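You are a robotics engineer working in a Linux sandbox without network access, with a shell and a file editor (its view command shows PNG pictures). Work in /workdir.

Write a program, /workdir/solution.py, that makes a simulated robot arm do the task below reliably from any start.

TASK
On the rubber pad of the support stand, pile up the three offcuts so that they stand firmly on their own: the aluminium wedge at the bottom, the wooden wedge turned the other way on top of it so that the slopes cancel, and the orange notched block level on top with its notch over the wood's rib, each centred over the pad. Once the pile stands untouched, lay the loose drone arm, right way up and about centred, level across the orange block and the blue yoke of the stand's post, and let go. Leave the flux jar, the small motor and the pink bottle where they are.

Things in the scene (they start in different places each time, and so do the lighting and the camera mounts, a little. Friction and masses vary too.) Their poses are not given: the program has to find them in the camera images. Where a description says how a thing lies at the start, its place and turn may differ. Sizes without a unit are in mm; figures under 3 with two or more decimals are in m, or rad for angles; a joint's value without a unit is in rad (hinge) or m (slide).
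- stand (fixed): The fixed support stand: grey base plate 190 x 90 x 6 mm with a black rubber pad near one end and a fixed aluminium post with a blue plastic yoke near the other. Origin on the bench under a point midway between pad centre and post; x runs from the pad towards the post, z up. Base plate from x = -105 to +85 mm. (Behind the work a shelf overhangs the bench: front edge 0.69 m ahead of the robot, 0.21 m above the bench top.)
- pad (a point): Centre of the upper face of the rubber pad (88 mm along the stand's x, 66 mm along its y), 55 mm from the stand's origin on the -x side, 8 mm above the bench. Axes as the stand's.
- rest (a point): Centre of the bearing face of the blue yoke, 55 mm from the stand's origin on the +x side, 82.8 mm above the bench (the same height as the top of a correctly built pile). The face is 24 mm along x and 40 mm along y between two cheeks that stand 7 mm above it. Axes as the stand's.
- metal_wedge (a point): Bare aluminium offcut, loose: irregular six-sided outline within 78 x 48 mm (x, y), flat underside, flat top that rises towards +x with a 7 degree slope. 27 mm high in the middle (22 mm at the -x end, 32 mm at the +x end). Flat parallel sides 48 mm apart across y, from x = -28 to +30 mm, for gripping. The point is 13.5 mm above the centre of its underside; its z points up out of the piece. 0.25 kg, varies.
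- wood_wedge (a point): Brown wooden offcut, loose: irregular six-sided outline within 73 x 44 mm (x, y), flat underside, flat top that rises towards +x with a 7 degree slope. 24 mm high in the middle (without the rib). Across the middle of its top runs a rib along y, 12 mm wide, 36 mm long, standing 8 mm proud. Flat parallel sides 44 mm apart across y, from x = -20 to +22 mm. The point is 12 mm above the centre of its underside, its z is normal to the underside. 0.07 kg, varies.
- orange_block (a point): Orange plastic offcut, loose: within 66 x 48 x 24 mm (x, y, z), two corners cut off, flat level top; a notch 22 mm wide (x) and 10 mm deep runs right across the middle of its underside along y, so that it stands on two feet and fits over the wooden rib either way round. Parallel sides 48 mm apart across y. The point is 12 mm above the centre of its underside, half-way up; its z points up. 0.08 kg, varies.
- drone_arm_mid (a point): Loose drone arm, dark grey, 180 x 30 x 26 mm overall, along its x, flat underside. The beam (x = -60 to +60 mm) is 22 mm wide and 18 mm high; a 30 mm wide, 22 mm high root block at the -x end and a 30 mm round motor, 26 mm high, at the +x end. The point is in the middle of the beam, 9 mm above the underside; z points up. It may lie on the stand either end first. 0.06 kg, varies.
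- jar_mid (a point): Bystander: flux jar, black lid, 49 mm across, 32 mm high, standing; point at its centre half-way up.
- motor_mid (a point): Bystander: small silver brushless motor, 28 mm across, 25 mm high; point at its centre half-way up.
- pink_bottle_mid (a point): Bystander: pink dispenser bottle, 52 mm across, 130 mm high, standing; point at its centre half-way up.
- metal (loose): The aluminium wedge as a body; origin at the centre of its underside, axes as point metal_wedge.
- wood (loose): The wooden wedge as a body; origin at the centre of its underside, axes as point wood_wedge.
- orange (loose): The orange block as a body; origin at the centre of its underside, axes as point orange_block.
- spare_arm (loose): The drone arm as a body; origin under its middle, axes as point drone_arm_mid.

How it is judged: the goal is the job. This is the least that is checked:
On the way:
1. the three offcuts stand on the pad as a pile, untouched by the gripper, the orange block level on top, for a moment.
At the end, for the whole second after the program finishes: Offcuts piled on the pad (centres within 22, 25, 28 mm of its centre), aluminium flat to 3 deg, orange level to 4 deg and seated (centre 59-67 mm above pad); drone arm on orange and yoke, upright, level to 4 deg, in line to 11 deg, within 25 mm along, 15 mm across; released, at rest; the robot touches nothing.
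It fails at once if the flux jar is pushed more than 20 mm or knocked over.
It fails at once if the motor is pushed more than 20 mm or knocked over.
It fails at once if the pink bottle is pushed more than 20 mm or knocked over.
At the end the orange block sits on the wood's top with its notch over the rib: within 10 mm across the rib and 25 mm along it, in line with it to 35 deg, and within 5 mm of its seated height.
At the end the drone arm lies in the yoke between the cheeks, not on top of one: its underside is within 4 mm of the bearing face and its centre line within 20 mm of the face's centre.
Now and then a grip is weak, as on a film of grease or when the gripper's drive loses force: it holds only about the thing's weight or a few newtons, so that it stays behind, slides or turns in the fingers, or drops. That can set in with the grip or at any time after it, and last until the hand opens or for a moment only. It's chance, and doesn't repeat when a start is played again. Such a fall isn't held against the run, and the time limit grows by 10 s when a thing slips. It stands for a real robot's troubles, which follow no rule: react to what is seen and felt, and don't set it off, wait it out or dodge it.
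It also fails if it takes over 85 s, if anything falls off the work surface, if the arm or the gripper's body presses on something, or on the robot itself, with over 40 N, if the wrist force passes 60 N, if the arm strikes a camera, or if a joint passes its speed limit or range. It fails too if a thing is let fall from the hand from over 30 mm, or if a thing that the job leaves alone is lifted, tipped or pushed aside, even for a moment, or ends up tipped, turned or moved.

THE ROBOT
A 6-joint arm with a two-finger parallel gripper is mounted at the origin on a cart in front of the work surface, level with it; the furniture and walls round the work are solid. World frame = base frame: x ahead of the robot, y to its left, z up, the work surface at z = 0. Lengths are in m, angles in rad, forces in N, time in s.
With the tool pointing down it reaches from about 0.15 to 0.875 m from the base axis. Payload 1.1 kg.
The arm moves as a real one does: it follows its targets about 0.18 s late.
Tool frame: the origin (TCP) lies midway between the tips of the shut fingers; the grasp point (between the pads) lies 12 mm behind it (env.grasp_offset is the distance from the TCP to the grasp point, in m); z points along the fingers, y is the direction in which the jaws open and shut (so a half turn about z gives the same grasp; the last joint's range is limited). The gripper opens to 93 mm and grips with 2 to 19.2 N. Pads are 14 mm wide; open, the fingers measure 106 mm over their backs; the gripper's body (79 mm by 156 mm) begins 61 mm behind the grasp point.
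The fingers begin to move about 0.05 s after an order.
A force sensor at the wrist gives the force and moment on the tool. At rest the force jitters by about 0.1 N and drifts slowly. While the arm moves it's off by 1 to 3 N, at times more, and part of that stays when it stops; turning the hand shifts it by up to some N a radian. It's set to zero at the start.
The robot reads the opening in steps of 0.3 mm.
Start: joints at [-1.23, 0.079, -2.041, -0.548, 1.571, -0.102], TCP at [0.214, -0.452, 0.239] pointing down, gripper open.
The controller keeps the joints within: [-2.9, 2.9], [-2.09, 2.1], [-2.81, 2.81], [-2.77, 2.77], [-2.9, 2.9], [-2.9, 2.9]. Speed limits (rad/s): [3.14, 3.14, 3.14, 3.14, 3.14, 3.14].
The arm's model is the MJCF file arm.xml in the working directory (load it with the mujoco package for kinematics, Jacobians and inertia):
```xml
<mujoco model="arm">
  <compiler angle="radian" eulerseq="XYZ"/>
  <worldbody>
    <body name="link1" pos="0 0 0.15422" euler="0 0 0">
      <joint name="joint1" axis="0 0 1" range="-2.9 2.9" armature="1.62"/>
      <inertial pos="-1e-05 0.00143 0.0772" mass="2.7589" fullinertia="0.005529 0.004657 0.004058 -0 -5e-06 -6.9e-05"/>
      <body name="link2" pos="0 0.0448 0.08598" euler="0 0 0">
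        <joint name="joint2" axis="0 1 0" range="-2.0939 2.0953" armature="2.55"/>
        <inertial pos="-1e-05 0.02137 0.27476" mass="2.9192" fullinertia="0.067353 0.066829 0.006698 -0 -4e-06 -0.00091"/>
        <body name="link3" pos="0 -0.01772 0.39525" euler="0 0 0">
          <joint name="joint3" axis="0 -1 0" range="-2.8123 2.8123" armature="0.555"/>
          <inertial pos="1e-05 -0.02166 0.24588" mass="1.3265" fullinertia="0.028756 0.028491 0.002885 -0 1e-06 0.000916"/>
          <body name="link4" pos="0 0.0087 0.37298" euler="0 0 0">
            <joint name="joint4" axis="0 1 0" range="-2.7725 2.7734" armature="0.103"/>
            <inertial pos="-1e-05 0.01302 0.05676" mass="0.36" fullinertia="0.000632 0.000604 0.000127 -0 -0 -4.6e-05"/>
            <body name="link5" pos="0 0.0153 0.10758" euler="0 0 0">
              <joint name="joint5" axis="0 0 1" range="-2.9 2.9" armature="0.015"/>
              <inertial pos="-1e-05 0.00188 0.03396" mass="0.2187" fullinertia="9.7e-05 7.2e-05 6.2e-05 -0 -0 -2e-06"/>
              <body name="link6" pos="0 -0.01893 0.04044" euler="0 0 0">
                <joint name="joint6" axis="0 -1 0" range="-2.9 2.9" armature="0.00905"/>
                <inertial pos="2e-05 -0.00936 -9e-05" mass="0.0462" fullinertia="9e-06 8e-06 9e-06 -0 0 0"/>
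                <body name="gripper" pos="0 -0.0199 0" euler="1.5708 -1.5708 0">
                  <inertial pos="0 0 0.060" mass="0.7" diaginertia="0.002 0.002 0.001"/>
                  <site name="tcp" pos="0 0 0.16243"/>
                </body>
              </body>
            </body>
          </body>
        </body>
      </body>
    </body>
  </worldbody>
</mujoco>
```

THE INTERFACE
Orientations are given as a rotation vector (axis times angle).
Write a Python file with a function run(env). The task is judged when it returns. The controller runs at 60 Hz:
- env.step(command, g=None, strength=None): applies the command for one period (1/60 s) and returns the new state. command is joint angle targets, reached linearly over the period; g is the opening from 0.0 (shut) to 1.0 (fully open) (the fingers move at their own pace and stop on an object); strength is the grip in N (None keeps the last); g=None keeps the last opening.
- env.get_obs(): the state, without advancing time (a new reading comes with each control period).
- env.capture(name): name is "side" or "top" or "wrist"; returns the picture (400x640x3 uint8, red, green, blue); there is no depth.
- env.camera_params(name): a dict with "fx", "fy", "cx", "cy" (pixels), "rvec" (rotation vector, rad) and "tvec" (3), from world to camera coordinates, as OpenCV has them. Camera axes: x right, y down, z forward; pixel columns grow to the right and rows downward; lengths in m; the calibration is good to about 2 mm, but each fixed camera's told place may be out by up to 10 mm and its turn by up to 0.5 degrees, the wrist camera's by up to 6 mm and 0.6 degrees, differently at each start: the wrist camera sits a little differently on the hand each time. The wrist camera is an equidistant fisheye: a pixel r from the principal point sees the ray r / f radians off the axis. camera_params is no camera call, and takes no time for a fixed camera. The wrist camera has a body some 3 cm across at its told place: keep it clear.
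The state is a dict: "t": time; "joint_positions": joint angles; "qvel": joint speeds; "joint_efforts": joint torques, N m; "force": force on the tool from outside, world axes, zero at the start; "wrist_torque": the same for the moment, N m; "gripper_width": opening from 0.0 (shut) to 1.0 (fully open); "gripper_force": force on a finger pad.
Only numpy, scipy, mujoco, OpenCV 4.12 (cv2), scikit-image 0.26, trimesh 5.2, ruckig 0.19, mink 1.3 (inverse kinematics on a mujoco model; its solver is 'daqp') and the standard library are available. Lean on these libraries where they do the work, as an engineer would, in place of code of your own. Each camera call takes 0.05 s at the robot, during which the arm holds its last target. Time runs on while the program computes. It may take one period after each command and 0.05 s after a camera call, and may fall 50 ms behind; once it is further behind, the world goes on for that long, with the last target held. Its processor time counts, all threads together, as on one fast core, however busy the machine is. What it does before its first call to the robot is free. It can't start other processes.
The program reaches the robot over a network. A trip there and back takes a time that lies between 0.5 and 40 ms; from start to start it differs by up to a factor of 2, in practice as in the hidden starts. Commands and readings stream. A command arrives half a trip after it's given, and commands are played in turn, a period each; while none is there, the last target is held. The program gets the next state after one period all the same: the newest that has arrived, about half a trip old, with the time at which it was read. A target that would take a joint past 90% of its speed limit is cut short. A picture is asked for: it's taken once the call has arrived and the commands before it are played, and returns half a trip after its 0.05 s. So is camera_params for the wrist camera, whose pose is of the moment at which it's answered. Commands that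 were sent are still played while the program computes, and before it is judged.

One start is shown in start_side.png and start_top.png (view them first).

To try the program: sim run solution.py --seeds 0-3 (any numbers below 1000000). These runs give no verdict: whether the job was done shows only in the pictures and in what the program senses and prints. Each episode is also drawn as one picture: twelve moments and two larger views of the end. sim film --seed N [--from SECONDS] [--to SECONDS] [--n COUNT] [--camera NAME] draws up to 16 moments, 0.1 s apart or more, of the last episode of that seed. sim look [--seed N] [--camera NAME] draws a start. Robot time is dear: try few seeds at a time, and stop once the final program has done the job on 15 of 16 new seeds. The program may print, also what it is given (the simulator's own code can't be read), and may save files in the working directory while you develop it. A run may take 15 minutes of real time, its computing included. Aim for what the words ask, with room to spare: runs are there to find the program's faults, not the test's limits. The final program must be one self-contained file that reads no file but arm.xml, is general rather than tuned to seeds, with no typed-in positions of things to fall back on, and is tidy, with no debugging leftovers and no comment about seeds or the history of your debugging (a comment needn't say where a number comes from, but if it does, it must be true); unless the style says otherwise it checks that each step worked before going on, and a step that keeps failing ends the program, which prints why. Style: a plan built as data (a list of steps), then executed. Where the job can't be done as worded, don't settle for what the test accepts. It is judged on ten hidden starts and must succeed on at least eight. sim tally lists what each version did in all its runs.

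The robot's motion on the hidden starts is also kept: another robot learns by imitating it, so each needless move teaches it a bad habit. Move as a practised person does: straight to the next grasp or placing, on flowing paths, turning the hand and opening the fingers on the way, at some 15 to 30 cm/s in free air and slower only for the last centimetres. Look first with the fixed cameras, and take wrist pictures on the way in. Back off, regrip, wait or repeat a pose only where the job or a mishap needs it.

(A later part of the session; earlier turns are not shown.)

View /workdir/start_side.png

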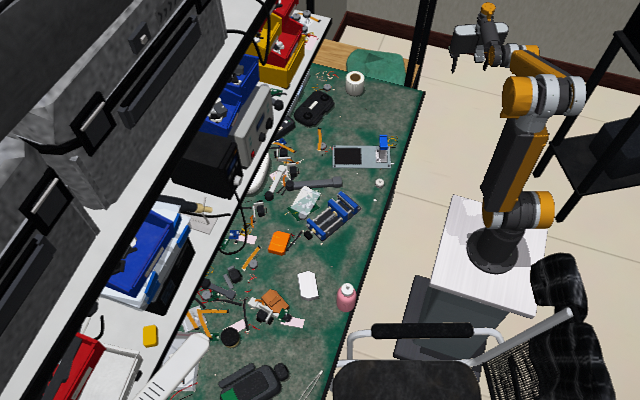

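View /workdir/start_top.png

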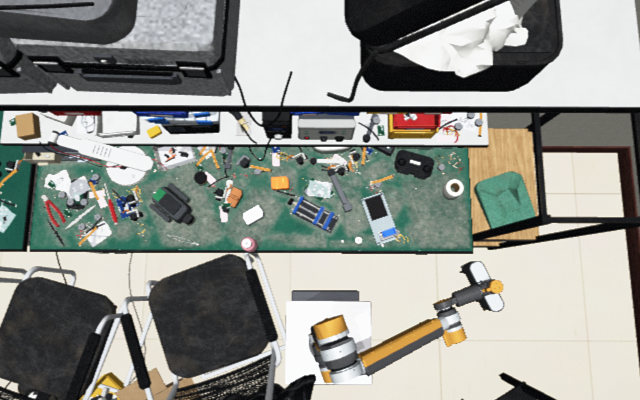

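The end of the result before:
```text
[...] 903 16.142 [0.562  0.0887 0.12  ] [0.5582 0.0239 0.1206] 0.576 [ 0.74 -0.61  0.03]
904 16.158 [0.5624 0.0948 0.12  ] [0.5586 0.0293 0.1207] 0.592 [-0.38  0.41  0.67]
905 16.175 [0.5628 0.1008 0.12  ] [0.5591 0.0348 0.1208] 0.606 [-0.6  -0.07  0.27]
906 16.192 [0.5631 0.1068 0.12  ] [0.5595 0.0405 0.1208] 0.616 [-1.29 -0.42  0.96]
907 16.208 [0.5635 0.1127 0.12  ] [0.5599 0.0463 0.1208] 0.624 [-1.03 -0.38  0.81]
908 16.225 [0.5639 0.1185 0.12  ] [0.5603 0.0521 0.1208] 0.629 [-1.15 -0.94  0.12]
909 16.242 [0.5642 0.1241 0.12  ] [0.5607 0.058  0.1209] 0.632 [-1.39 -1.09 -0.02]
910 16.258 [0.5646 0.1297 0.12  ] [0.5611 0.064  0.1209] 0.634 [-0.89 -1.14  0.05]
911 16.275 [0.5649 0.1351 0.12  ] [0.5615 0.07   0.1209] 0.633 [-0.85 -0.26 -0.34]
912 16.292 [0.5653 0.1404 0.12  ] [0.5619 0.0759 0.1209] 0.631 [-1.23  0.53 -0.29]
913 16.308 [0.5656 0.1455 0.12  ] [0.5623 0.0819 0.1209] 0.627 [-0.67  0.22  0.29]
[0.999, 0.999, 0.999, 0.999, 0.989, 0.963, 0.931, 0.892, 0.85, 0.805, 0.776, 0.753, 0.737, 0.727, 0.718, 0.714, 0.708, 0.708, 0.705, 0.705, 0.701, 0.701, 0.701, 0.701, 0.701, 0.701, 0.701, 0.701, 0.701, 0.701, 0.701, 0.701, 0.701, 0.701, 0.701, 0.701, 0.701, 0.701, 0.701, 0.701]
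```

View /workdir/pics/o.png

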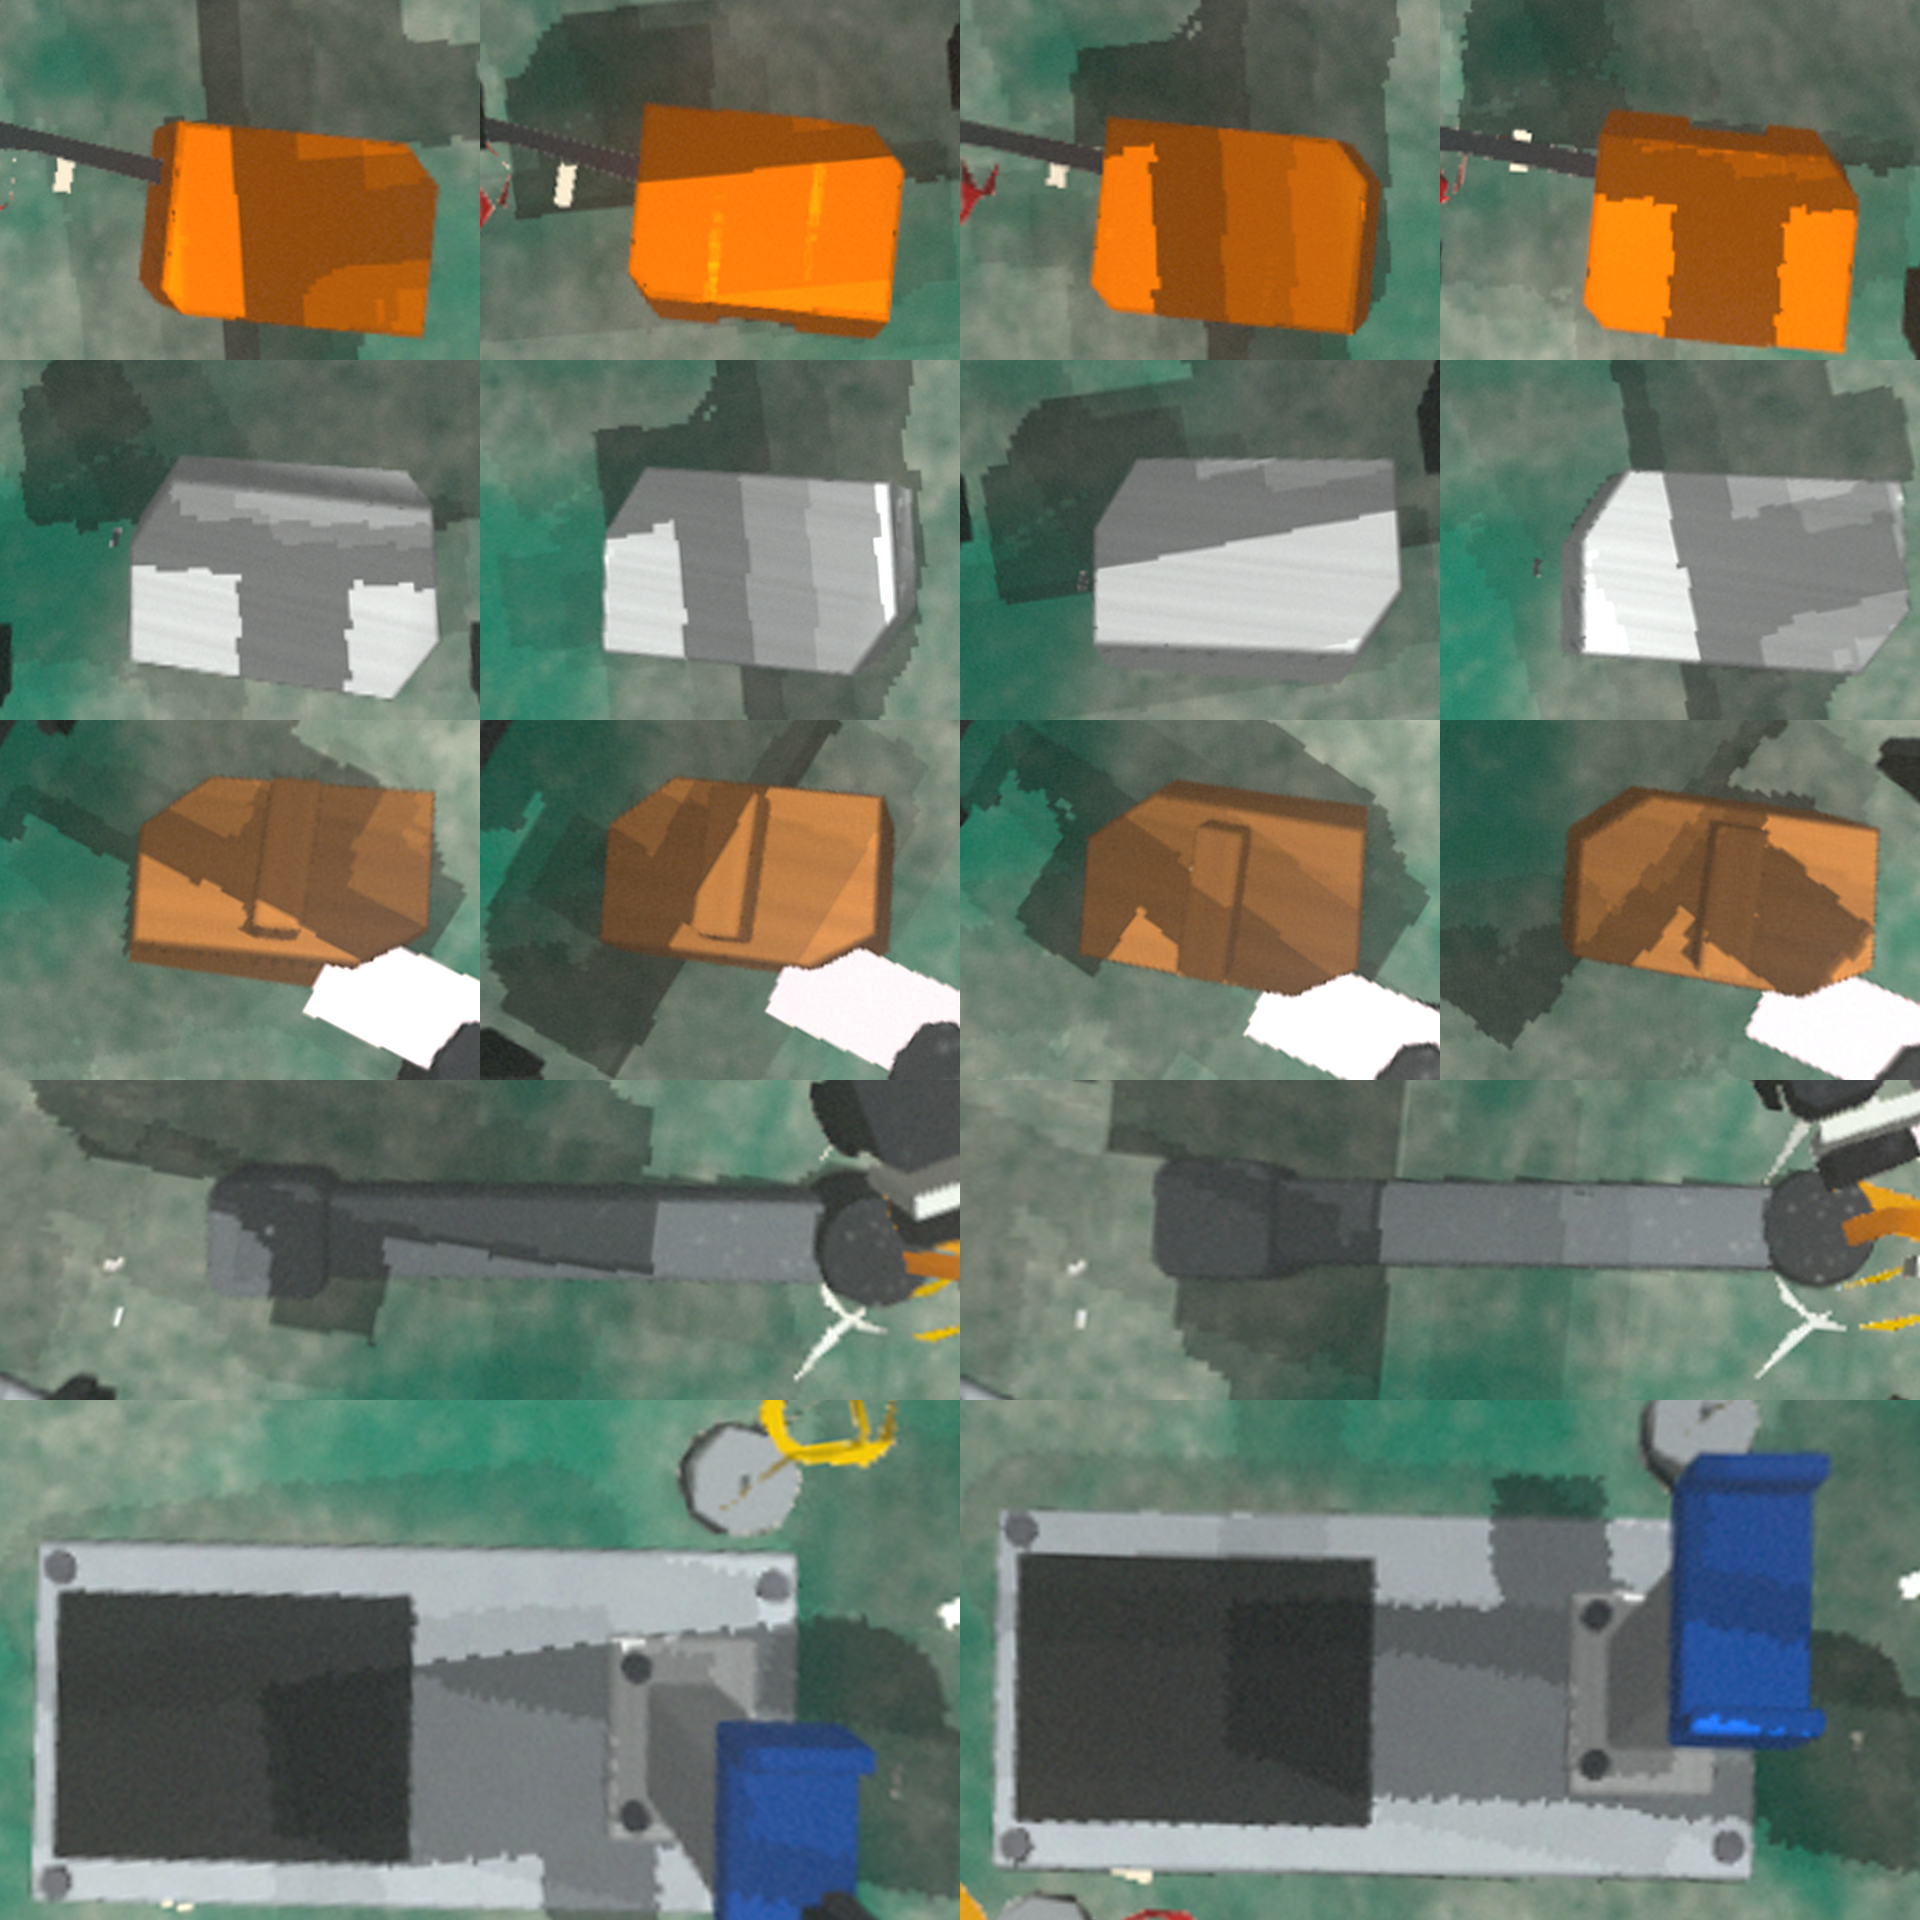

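```bash
cd /workdir; sim film --seed 16 --from 17.9 --to 24.2 --n 4 --camera side; python - <<'E'
import pickle,cv2,numpy as np
log,pics=pickle.load(open('data/survey.pkl','rb'))
S=[pickle.load(open(f'data/start_{s}.pkl','rb')) for s in range(24)]
def feat(im):
    l=np.log(im.astype('f4')+10);return np.clip(128+(l-l.mean(2,keepdims=True))*900,0,255).astype('u1')
r1=np.hstack([feat(pics[i]['im']) for i in(2,9,22)])
r2=np.hstack([S[i]['wrist'][0] for i in(8,20,23)])
r3=feat(r2)
z=lambda im,x,y,w:cv2.resize(im[y:y+w*5//8,x:x+w],(640,400),interpolation=cv2.INTER_CUBIC)
r4=np.hstack([z(S[1]['side'][0],400,0,128),z(S[1]['top'][0],420,235,128),cv2.convertScaleAbs(z(S[16]['wrist'][0],60,235,256),alpha=3)])
cv2.imwrite('pics/o.png',np.vstack([r1,r2,r3,r4])[...,::-1])
E
```

View /workdir/pics/o.png

View /workdir/pics/film_27_16.png

```text
picture: /workdir/pics/part_0_16.png
```

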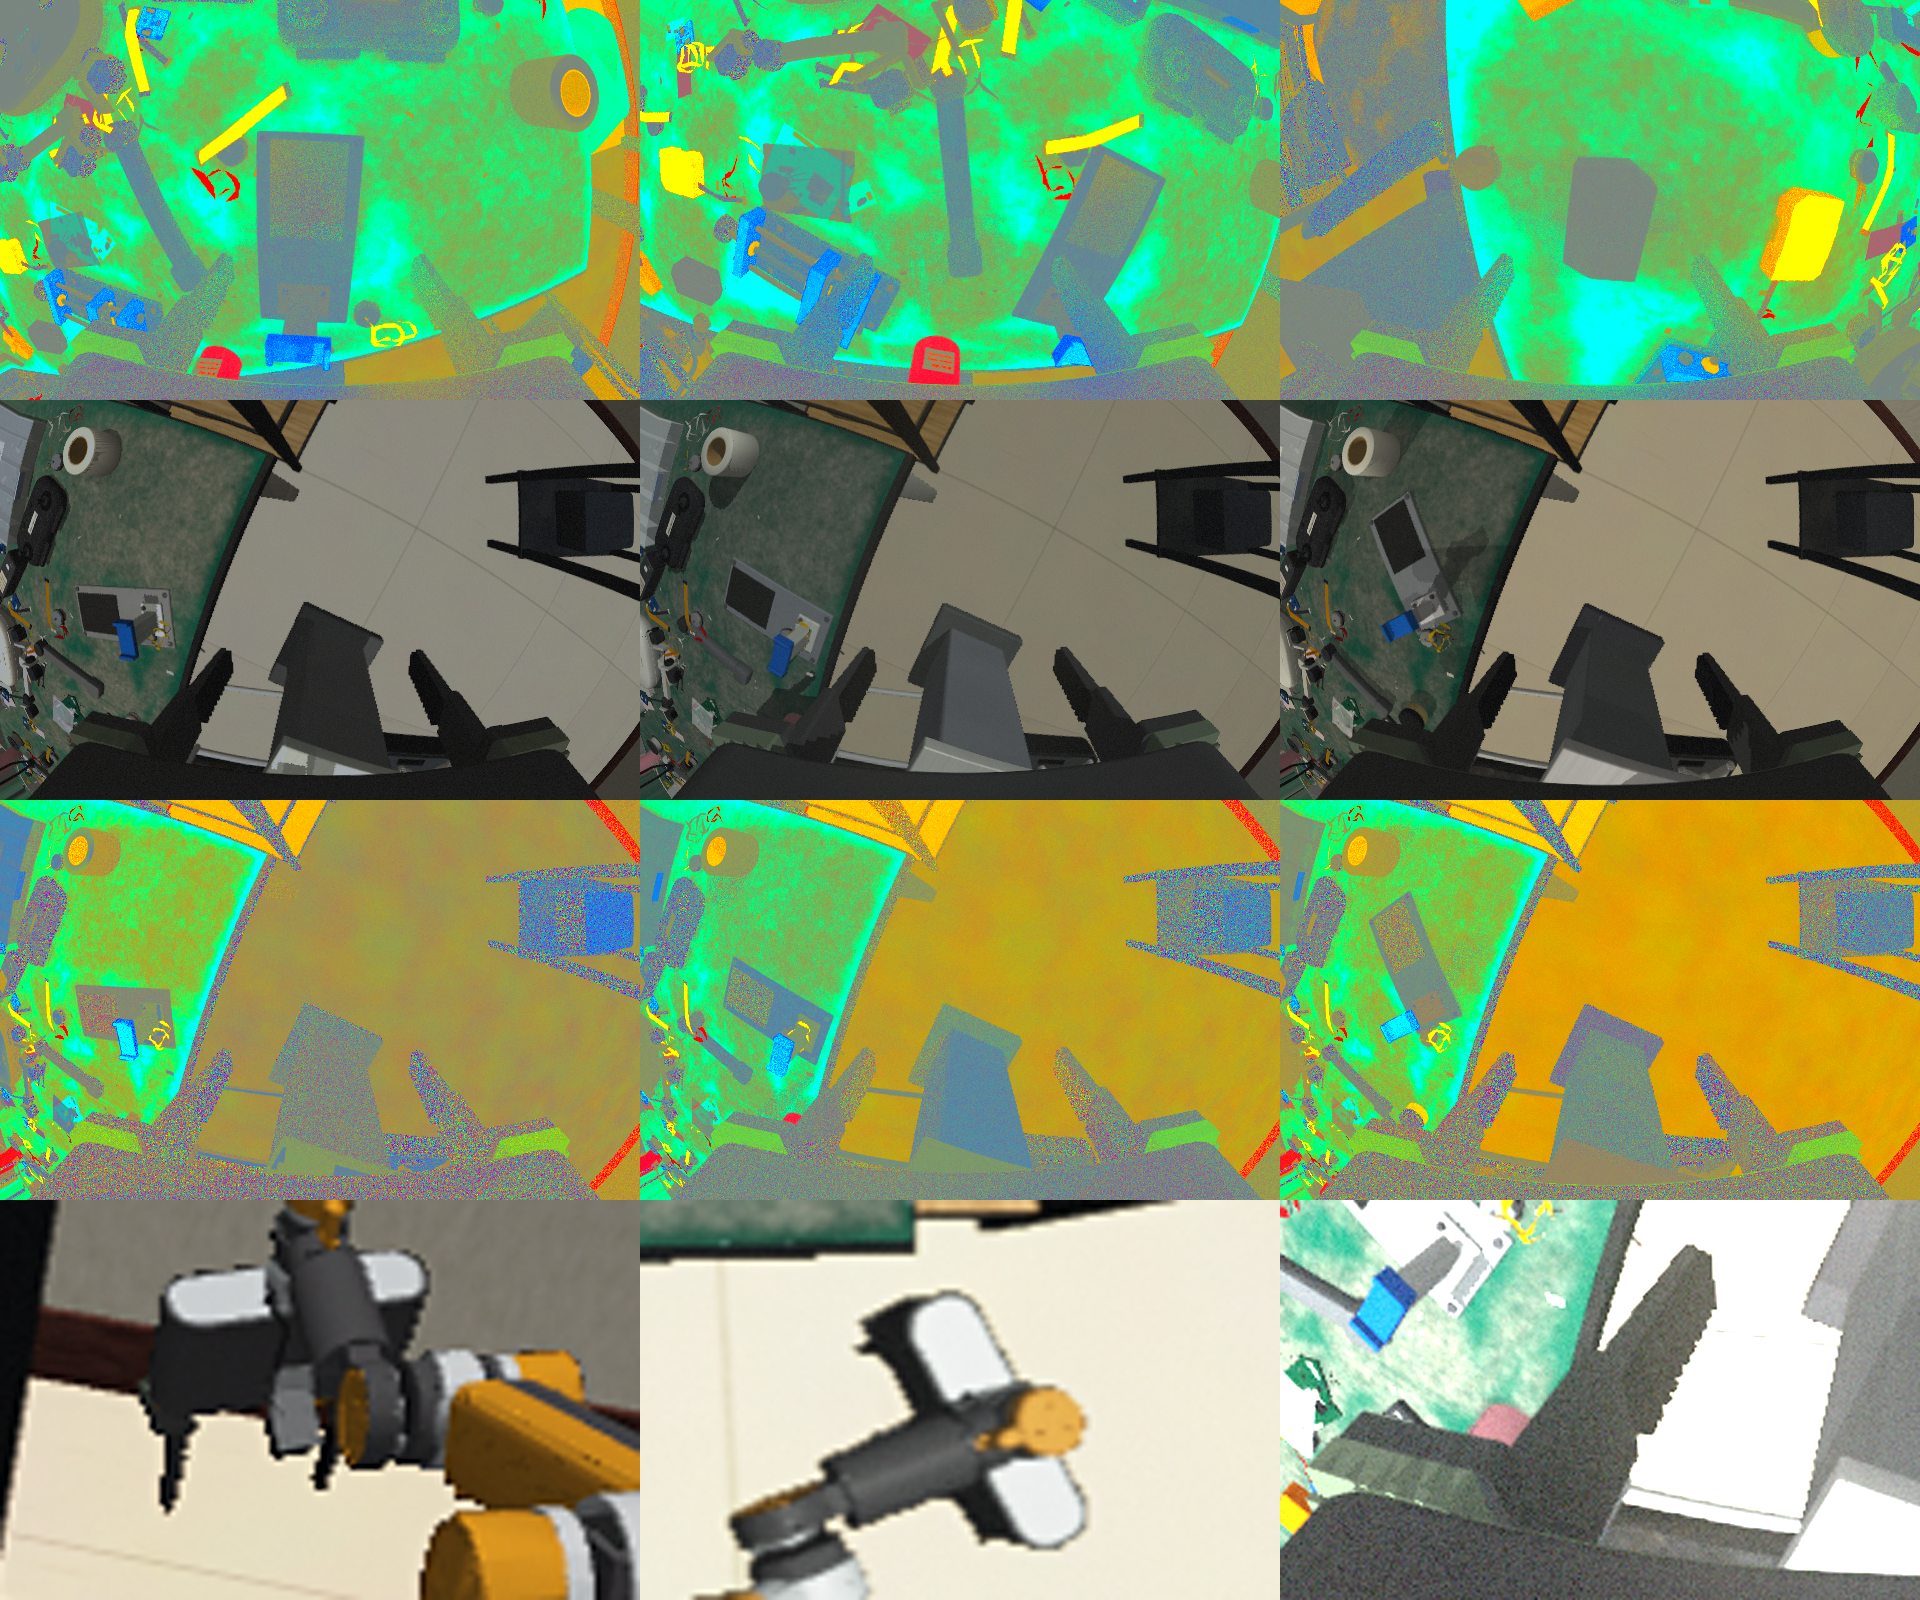

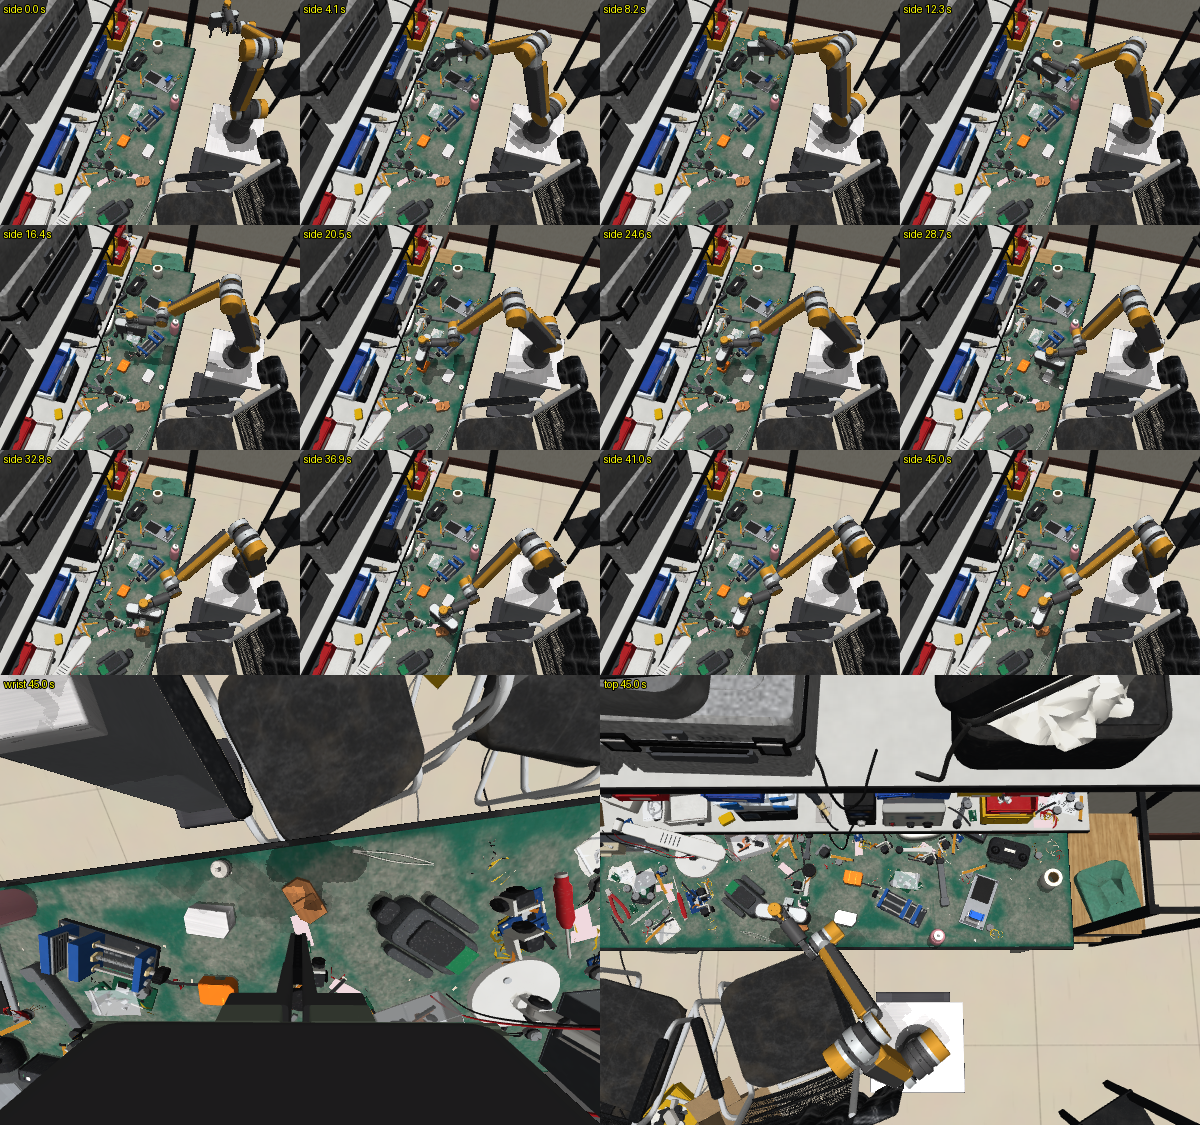

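```bash
cd /workdir; cat > dev/p1_geom.py <<'E'
# ---------------------------------------------------------------- geometry

MM = 1e-3
X, Y, Z = np.eye(3)


def rot(rotvec):
    return cv2.Rodrigues(np.asarray(rotvec, float))[0]


def rotvec_of(R):
    return Rotation.from_matrix(R).as_rotvec()


def pose(place=(0, 0, 0), rotvec=(0, 0, 0)):
    T = np.eye(4)
    T[:3, :3], T[:3, 3] = rot(rotvec), place
    return T


def inverse(T):
    out = np.eye(4)
    out[:3, :3] = T[:3, :3].T
    out[:3, 3] = -T[:3, 3] @ T[:3, :3]
    return out


def apply(T, points):
    return points @ T[:3, :3].T + T[:3, 3]


def yaw_of(T):
    return np.arctan2(T[1, 0], T[0, 0])


def wrap(angle, period=2 * np.pi):
    return (angle + period / 2) % period - period / 2


def unit(v):
    return v / (np.linalg.norm(v, axis=-1, keepdims=True) + 1e-12)


def ease(s):
    s = np.clip(s, 0, 1)
    return s * s * (3 - 2 * s)


HALF_TURN = pose(rotvec=np.pi * Z)


class Camera:
    """Pinhole or equidistant fisheye camera; `pose` is where it was said to be."""

    def __init__(self, params, fisheye=False):
        self.focal = np.array([params["fx"], params["fy"]])
        self.centre = np.array([params["cx"], params["cy"]])
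        self.pose = inverse(pose(params["tvec"], params["rvec"]))
        self.fisheye = fisheye

    def project(self, p):
        if self.fisheye:
            r = np.hypot(p[..., 0], p[..., 1]) + 1e-12
            scale = np.arctan2(r, p[..., 2]) / r
        else:
            scale = 1 / p[..., 2]
        return p[..., :2] * scale[..., None] * self.focal + self.centre


# ------------------------------------------------------------------ shapes

class Cue(NamedTuple):
    """A mix of log R, G, B that is higher, by `step` or more, inside an outline."""
    weights: tuple
    low: float
    high: float
    step: float

    def __call__(self, rgb):
        value = np.log(rgb + np.float32(10)) @ np.float32(self.weights)
        return np.clip(value, self.low, self.high) / self.step


NOT_GREEN = Cue((0.35, -1, 0.65), -0.17, 0.08, 0.06)
BROWN = Cue((1, 0, -1), 0.25, 1.1, 0.45)
ORANGE = Cue((1, 0, -1), 0.7, 2.2, 0.55)
BLUE = Cue((0, -1, 1), 0.12, 0.7, 0.3)
DARK = Cue((-0.3, -0.4, -0.3), -4.9, -3.0, 0.45)
BRIGHT = Cue((0.3, 0.4, 0.3), 3.0, 5.6, 0.45)


class Prism:
    """Convex upright prism with a flat, possibly sloping top. Arguments in mm."""

    def __init__(self, outline, bottom, top, cue=None, slope=0.0, spacing=3.0):
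        xy = np.array(outline, float)
        n = len(xy)
        low = np.c_[xy, np.full(n, bottom)] * MM
        high = np.c_[xy, top + slope * xy[:, 0]] * MM
        walls = unit(np.cross(np.roll(low, -1, 0) - low, Z))
        self.cue = cue
        self.corners = np.r_[low, high]
        self.normals = np.r_[walls, [-Z, unit(Z - slope * X)]]
        self.offsets = (self.corners @ self.normals.T).max(0)
        samples = []
        for i in range(n):
            j = (i + 1) % n
            for a, b, face in (low[i], low[j], n), (high[i], high[j], n + 1), (low[j], high[j], j):
                count = int(np.linalg.norm(b - a) / (spacing * MM))
                samples += [(a + (b - a) * k / count, unit(b - a), self.normals[i], self.normals[face])
                            for k in range(1, count)]
        self.samples = np.array(samples)

    def outline(self, eye):
        """Points on the silhouette seen from `eye`, with tangents and outward directions."""
        point, tangent, left, right = self.samples.transpose(1, 0, 2)
        ray = point - eye
        keep = (ray * left).sum(1) * (ray * right).sum(1) < 0
        return point[keep], tangent[keep], (left + right)[keep]

    def covers(self, eye, points, beyond=False):
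        """Which sight lines meet the prism before (or also beyond) their point."""
        rate = (points - eye) @ self.normals.T + 1e-12
        t = (self.offsets - self.normals @ eye) / rate
        enter = np.where(rate < 0, t, 0).max(1)
        leave = np.where(rate > 0, t, np.inf).min(1)
        return (enter < leave) & (beyond | (enter < 0.995))


def box(x0, x1, y0, y1):
    return [(x0, y0), (x1, y0), (x1, y1), (x0, y1)]


def disc(x, radius):
    return [(x + radius * np.cos(a), radius * np.sin(a)) for a in np.arange(12) * np.pi / 6]

E
cat > dev/calib.py <<'E'
import numpy as np,cv2,pickle,sys
from typing import NamedTuple
from scipy.spatial.transform import Rotation
from scipy.optimize import least_squares
from scipy.interpolate import CubicHermiteSpline as CH
sys.path.insert(0,'dev');from survey import fk
exec(open('dev/p1_geom.py').read())
np.set_printoptions(precision=2,suppress=True,linewidth=170)
log,pics=pickle.load(open('data/survey.pkl','rb'))
def FK(q):
    T=np.eye(4);T[:3,3],T[:3,:3]=fk(q);return T
cam=Camera(pics[0]['cp'],True);M0=inverse(FK(pics[0]['o2']['joint_positions']))@cam.pose
SL=np.tan(np.radians(7))
fm,fw=int(sys.argv[1]),int(sys.argv[2])
outl=dict(metal=np.array([(-38,-24),(30,-24),(39,-8),(36,24),(-28,24),(-39,6)],float),wood=np.array([(-35,-22),(20,-22),(36,-12),(35,22),(-20,22),(-36,8)],float),orange=np.array([(-27,-24),(33,-24),(33,15),(24,24),(-33,24),(-33,-18)],float))
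H=dict(metal=(27,SL*fm),wood=(24,SL*fw),orange=(24,0))
def parts(n,o=None):
    if n=='stand':return [Prism(box(-105,85,-45,45),0,6,NOT_GREEN,spacing=5),Prism(box(-99,-11,-33,33),6,8,DARK,spacing=4),Prism(box(43,67,-24,24),75,82.8,BLUE)][:2]
    if n=='arm':return [Prism(box(-60,60,-11,11),0,18,NOT_GREEN),Prism(box(-90,-60,-15,15),0,22,NOT_GREEN),Prism(disc(75,15.3),0,26,NOT_GREEN)]
    return [Prism(outl[n],0,H[n][0],dict(metal=NOT_GREEN,wood=BROWN,orange=ORANGE)[n],H[n][1],spacing=2)]+([Prism(box(-6,6,-18,18),20,32,BROWN,H[n][1])] if n=='wood' else [])
names=['stand','arm','metal','wood','orange']
x=np.r_[np.zeros(6),0, 484,-226,0,2.78, 566,-98,0,.09, 431,249,0,1.39, 422,414,0,.45, 586,228,0,1.40,np.zeros(36),0,0,0,0]
def camT(p,x):
    a,b=p['o0'],p['o1'];q=CH([a['t'],b['t']],[a['joint_positions'],b['joint_positions']],[a['qvel'],b['qvel']])(b['t']-.05+x[6]*1e-3)
    return FK(q)@M0@pose(x[:3]*MM,np.radians(x[3:6]))
def objT(n,x):
    v=x[7+4*names.index(n):][:4];return pose(v[:3]*MM,v[3]*Z)
def match(p,n,x,reach):
    T=inverse(camT(p,x))@objT(n,x);eye=inverse(T)[:3,3];ps=parts(n);out=[]
    im=cv2.GaussianBlur(p['im'].astype('f4'),(0,0),.8)
    for ip,pr in enumerate(ps):
        P,E,O=pr.outline(eye);k=np.ones(len(P),bool)
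        for o in ps:
            if o is not pr:k&=~o.covers(eye,P,o.cue==pr.cue)
        if n=='orange':k&=~((abs(P[:,0])<.013)&(P[:,2]<.001))
        P,E,O=P[k],E[k],O[k]
        if not len(P):continue
        u=cam.project(apply(T,P));t=unit(cam.project(apply(T,P+E*1e-4))-u);nn=t[:,::-1]*[1,-1];nn*=np.sign(((cam.project(apply(T,P+O*1e-4))-u)*nn).sum(1))[:,None]
        s=np.arange(-reach-3,reach+4);g=(u[:,None]+s[None,:,None]*nn[:,None]).astype('f4');prof=cv2.remap(im,g,None,cv2.INTER_LINEAR)
        c=pr.cue(prof);gate=np.clip((c[:,:-6]+c[:,1:-5]-c[:,5:-1]-c[:,6:])/2,0,1)
        d=prof[:,4:-0 or None][:,:0];d=prof[:,3:-1]-prof[:,1:-3];d=d-.7*d.mean(2,keepdims=True);gm=np.linalg.norm(d,axis=2)
        a,b,cc=gm[:,:-2],gm[:,1:-1],gm[:,2:];pk=(b>a)&(b>=cc);pos=s[3:-3]+np.where(pk,.5*(a-cc)/np.minimum(a-2*b+cc,-1e-6),0)
        sc=pk*(gate>.5)*gate*np.exp(-.5*(pos/reach)**2)*b/(b+3);j=sc.argmax(1);i=np.arange(len(j));ok=sc[i,j]>.1
        out.append((P[ok],(u+nn*pos[i,j][:,None])[ok],nn[ok],np.full(ok.sum(),ip)))
    P,U,N,I=[np.concatenate(a) for a in zip(*out)]
    W=np.zeros((len(P),6))
    if n in outl:
        o=outl[n]*MM;best=np.full(len(P),1e-5)
        for i in range(6):
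            a,b=o[i],o[(i+1)%6];t=np.clip((P[:,:2]-a)@(b-a)/((b-a)@(b-a)),0,1);dd=np.linalg.norm(a+t[:,None]*(b-a)-P[:,:2],axis=1);k=dd<best
            W[k]=0;W[k,i]=1-t[k];W[k,(i+1)%6]=t[k];best[k]=dd[k]
    return P,U,N,W
views=[(i,'stand') for i in(1,2,3,4,7,9)]+[(i,'arm') for i in(8,9,10)]+[(i,pics[i]['tag']) for i in range(15,30)]+[(30,'wood'),(30,'metal'),(21,'wood'),(22,'orange'),(27,'metal')]
def res1(x,i,n,m):
    P,U,N,W=m;P=P.copy()
    if n in outl:P[:,:2]+=W@x[27+12*(names.index(n)-2):][:12].reshape(6,2)*MM
    u=cam.project(apply(inverse(camT(pics[i],x))@objT(n,x),P));u=u+(u-cam.centre)*x[-2]/100+x[-4:-2]
    return ((u-U)*N).sum(1)+x[-1]
for it,reach in enumerate((16,12,8,5,8,4,3,3)):
    if it==4:views+=[(5,'stand'),(6,'stand'),(11,'arm'),(12,'arm'),(12,'stand'),(13,'orange'),(14,'orange'),(0,'stand')]
    ms=[match(pics[i],n,x,reach) for i,n in views]
    def f(x):
        pri=[x[27:63]*(.3 if it>2 else 30),x[-4:]*(float(sys.argv[3]) if it>4 else 300),x[6:7]*.01,x[9:27:4]*(1 if it>3 else 20)]
        for k,(n,h) in enumerate((('metal',24),('wood',22),('orange',24))):
            o=outl[n]+x[27+12*k:][:12].reshape(6,2);pri+=[30*(o[[0,1,3,4],1]-np.array([-h,-h,h,h])),[30*(o[:,0].max()+o[:,0].min())]]
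        return np.concatenate([np.arctan(res1(x,i,n,m)/sc)*sc for (i,n),m in zip(views,ms)]+pri)
    sc=reach/4
    x=least_squares(f,x,x_scale='jac',max_nfev=12).x
    if it==7:
        for (i,n),m in zip(views,ms):r=res1(x,i,n,m);print(i,n,len(r),'%.2f %.2f'%(np.median(abs(r)),np.median(r)),end=' | ')
        print('\ncost',(f(x)**2).sum())
    for k,n in enumerate(names[2:]):outl[n]+=x[27+12*k:][:12].reshape(6,2)
    x[27:63]=0
print(x[:7],x[-4:]);print(x[7:27].reshape(5,4));[print(n,o.round(1).tolist()) for n,o in outl.items()]
pickle.dump(M0@pose(x[:3]*MM,np.radians(x[3:6])),open('data/mount16.pkl','wb'))
E
export OMP_NUM_THREADS=1 OPENBLAS_NUM_THREADS=1; python dev/calib.py -1 -1 300 > dev/c1 & python dev/calib.py 1 1 1 >dev/c2 & python dev/calib.py 1 1 300; wait; cat dev/c1 dev/c2
```

```text
1 stand 168 0.24 0.15 | 2 stand 174 0.26 0.18 | 3 stand 168 0.27 0.22 | 4 stand 173 0.20 0.14 | 7 stand 165 0.33 0.22 | 9 stand 148 0.24 0.01 | 8 arm 125 0.88 0.68 | 9 arm 132 0.45 -0.09 | 10 arm 135 0.80 0.79 | 15 orange 119 0.17 0.13 | 16 orange 119 0.30 0.22 | 17 orange 110 0.33 -0.03 | 18 orange 123 0.11 0.03 | 19 orange 109 0.39 -0.05 | 20 metal 131 0.35 0.27 | 21 metal 131 0.41 0.08 | 22 metal 131 0.41 0.16 | 23 metal 129 0.39 0.25 | 24 metal 127 0.62 0.48 | 25 wood 113 0.21 0.19 | 26 wood 102 0.36 0.33 | 27 wood 89 0.27 0.10 | 28 wood 114 0.22 -0.02 | 29 wood 116 0.32 0.14 | 30 wood 116 0.42 0.41 | 30 metal 131 0.51 0.42 | 21 wood 101 0.88 -0.25 | 22 orange 90 0.14 0.05 | 27 metal 133 0.82 0.47 | 5 stand 174 0.25 0.21 | 6 stand 169 0.58 0.25 | 11 arm 135 0.86 0.76 | 12 arm 139 0.27 -0.02 | 12 stand 72 1.01 0.90 | 13 orange 97 0.36 -0.04 | 14 orange 113 0.10 0.04 | 0 stand 172 0.82 -0.14 | 
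cost 1095.5419849998661
[ 0.59 -3.45 -1.15  0.12 -0.04 -0.31 -0.47] [ 0.  0.  0. -0.]
[[ 490.4  -220.29    0.79    2.79]
 [ 572.12  -94.36   -2.21    0.09]
 [ 439.04  249.31    0.17    1.34]
 [ 424.34  412.2     0.61    0.4 ]
 [ 584.78  225.2     0.67    1.39]]
metal [[-36.2, -24.0], [29.3, -24.0], [38.6, -7.1], [35.3, 24.0], [-28.9, 24.0], [-38.6, 5.8]]
wood [[-34.0, -22.0], [20.4, -22.0], [36.3, -11.0], [33.0, 22.0], [-20.3, 22.0], [-36.3, 7.6]]
orange [[-26.3, -24.0], [32.9, -24.0], [32.7, 14.1], [23.5, 24.0], [-32.9, 24.0], [-32.5, -18.2]]
1 stand 168 0.22 0.11 | 2 stand 174 0.23 0.07 | 3 stand 168 0.32 0.24 | 4 stand 173 0.24 0.16 | 7 stand 165 0.34 0.20 | 9 stand 147 0.28 -0.06 | 8 arm 125 0.86 0.61 | 9 arm 132 0.60 -0.09 | 10 arm 135 0.88 0.81 | 15 orange 118 0.20 0.16 | 16 orange 119 0.23 0.16 | 17 orange 110 0.29 -0.05 | 18 orange 123 0.14 0.01 | 19 orange 109 0.36 -0.07 | 20 metal 121 0.38 -0.04 | 21 metal 108 0.40 0.10 | 22 metal 101 0.75 0.66 | 23 metal 108 0.52 -0.03 | 24 metal 110 0.71 0.16 | 25 wood 110 0.24 0.10 | 26 wood 84 0.36 -0.02 | 27 wood 65 0.22 0.08 | 28 wood 68 0.22 0.02 | 29 wood 102 0.42 0.03 | 30 wood 119 0.92 0.71 | 30 metal 105 0.43 0.12 | 21 wood 80 1.33 1.25 | 22 orange 90 0.11 0.01 | 27 metal 97 0.40 0.20 | 5 stand 174 0.34 0.16 | 6 stand 169 0.24 0.19 | 11 arm 135 0.99 0.97 | 12 arm 134 1.23 0.91 | 12 stand 60 2.66 2.66 | 13 orange 115 0.18 0.02 | 14 orange 119 0.25 -0.00 | 0 stand 172 0.77 -0.11 | 
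cost 1245.6977906085108
[ 0.45 -3.67 -0.55  0.13  0.   -0.32 -8.12] [-0.  0.  0. -0.]
[[ 490.48 -220.28   -0.07    2.79]
 [ 572.12  -94.25   -3.05    0.09]
 [ 439.28  251.      1.3     1.35]
 [ 425.82  412.86    2.06    0.41]
 [ 584.83  225.15   -0.19    1.39]]
metal [[-36.0, -24.0], [28.1, -24.0], [38.9, -3.0], [34.2, 24.0], [-30.7, 24.0], [-38.9, 8.8]]
wood [[-36.0, -22.0], [18.8, -22.0], [38.0, -8.2], [32.2, 22.0], [-22.1, 22.0], [-38.0, 8.0]]
orange [[-26.4, -24.0], [33.0, -24.0], [32.8, 14.1], [23.7, 24.0], [-33.0, 24.0], [-32.5, -18.1]]
1 stand 168 0.32 -0.20 | 2 stand 174 0.31 -0.07 | 3 stand 168 0.38 0.06 | 4 stand 173 0.28 -0.08 | 7 stand 165 0.41 0.03 | 9 stand 145 0.26 -0.16 | 8 arm 127 0.67 0.54 | 9 arm 133 0.77 -0.58 | 10 arm 135 0.78 0.69 | 15 orange 121 0.23 -0.06 | 16 orange 120 0.33 -0.06 | 17 orange 111 0.29 -0.12 | 18 orange 124 0.26 -0.15 | 19 orange 110 0.34 -0.10 | 20 metal 132 0.25 0.09 | 21 metal 132 0.34 0.11 | 22 metal 131 0.33 0.02 | 23 metal 130 0.27 0.17 | 24 metal 128 0.40 0.30 | 25 wood 115 0.12 0.05 | 26 wood 99 0.25 0.19 | 27 wood 93 0.21 0.04 | 28 wood 114 0.15 -0.06 | 29 wood 118 0.18 0.06 | 30 wood 116 0.29 0.24 | 30 metal 132 0.22 0.14 | 21 wood 73 0.15 -0.11 | 22 orange 87 0.22 0.14 | 27 metal 126 0.48 0.33 | 5 stand 173 0.29 0.01 | 6 stand 169 0.59 -0.07 | 11 arm 135 0.79 0.69 | 12 arm 139 0.51 -0.37 | 12 stand 63 0.28 0.09 | 13 orange 109 0.50 -0.15 | 14 orange 116 0.28 -0.16 | 0 stand 171 0.26 -0.16 | 
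cost 840.8641189618331
[ 0.84 -3.34 -1.59  0.25  0.07 -0.33 -1.01] [ 0.87 -0.46  0.63 -0.52]
[[ 490.33 -220.24    0.43    2.79]
 [ 572.46  -94.43   -1.06    0.09]
 [ 438.95  249.31   -0.06    1.35]
 [ 424.31  412.16    0.27    0.41]
 [ 584.76  225.14    0.47    1.38]]
metal [[-36.6, -24.0], [29.8, -24.0], [38.8, -7.3], [35.7, 24.0], [-29.1, 24.0], [-38.8, 5.9]]
wood [[-34.4, -22.0], [21.3, -22.0], [36.5, -11.7], [33.4, 22.0], [-20.6, 22.0], [-36.5, 8.0]]
orange [[-26.8, -24.0], [33.2, -24.0], [32.9, 14.3], [23.9, 24.0], [-33.2, 24.0], [-32.6, -18.3]]
```

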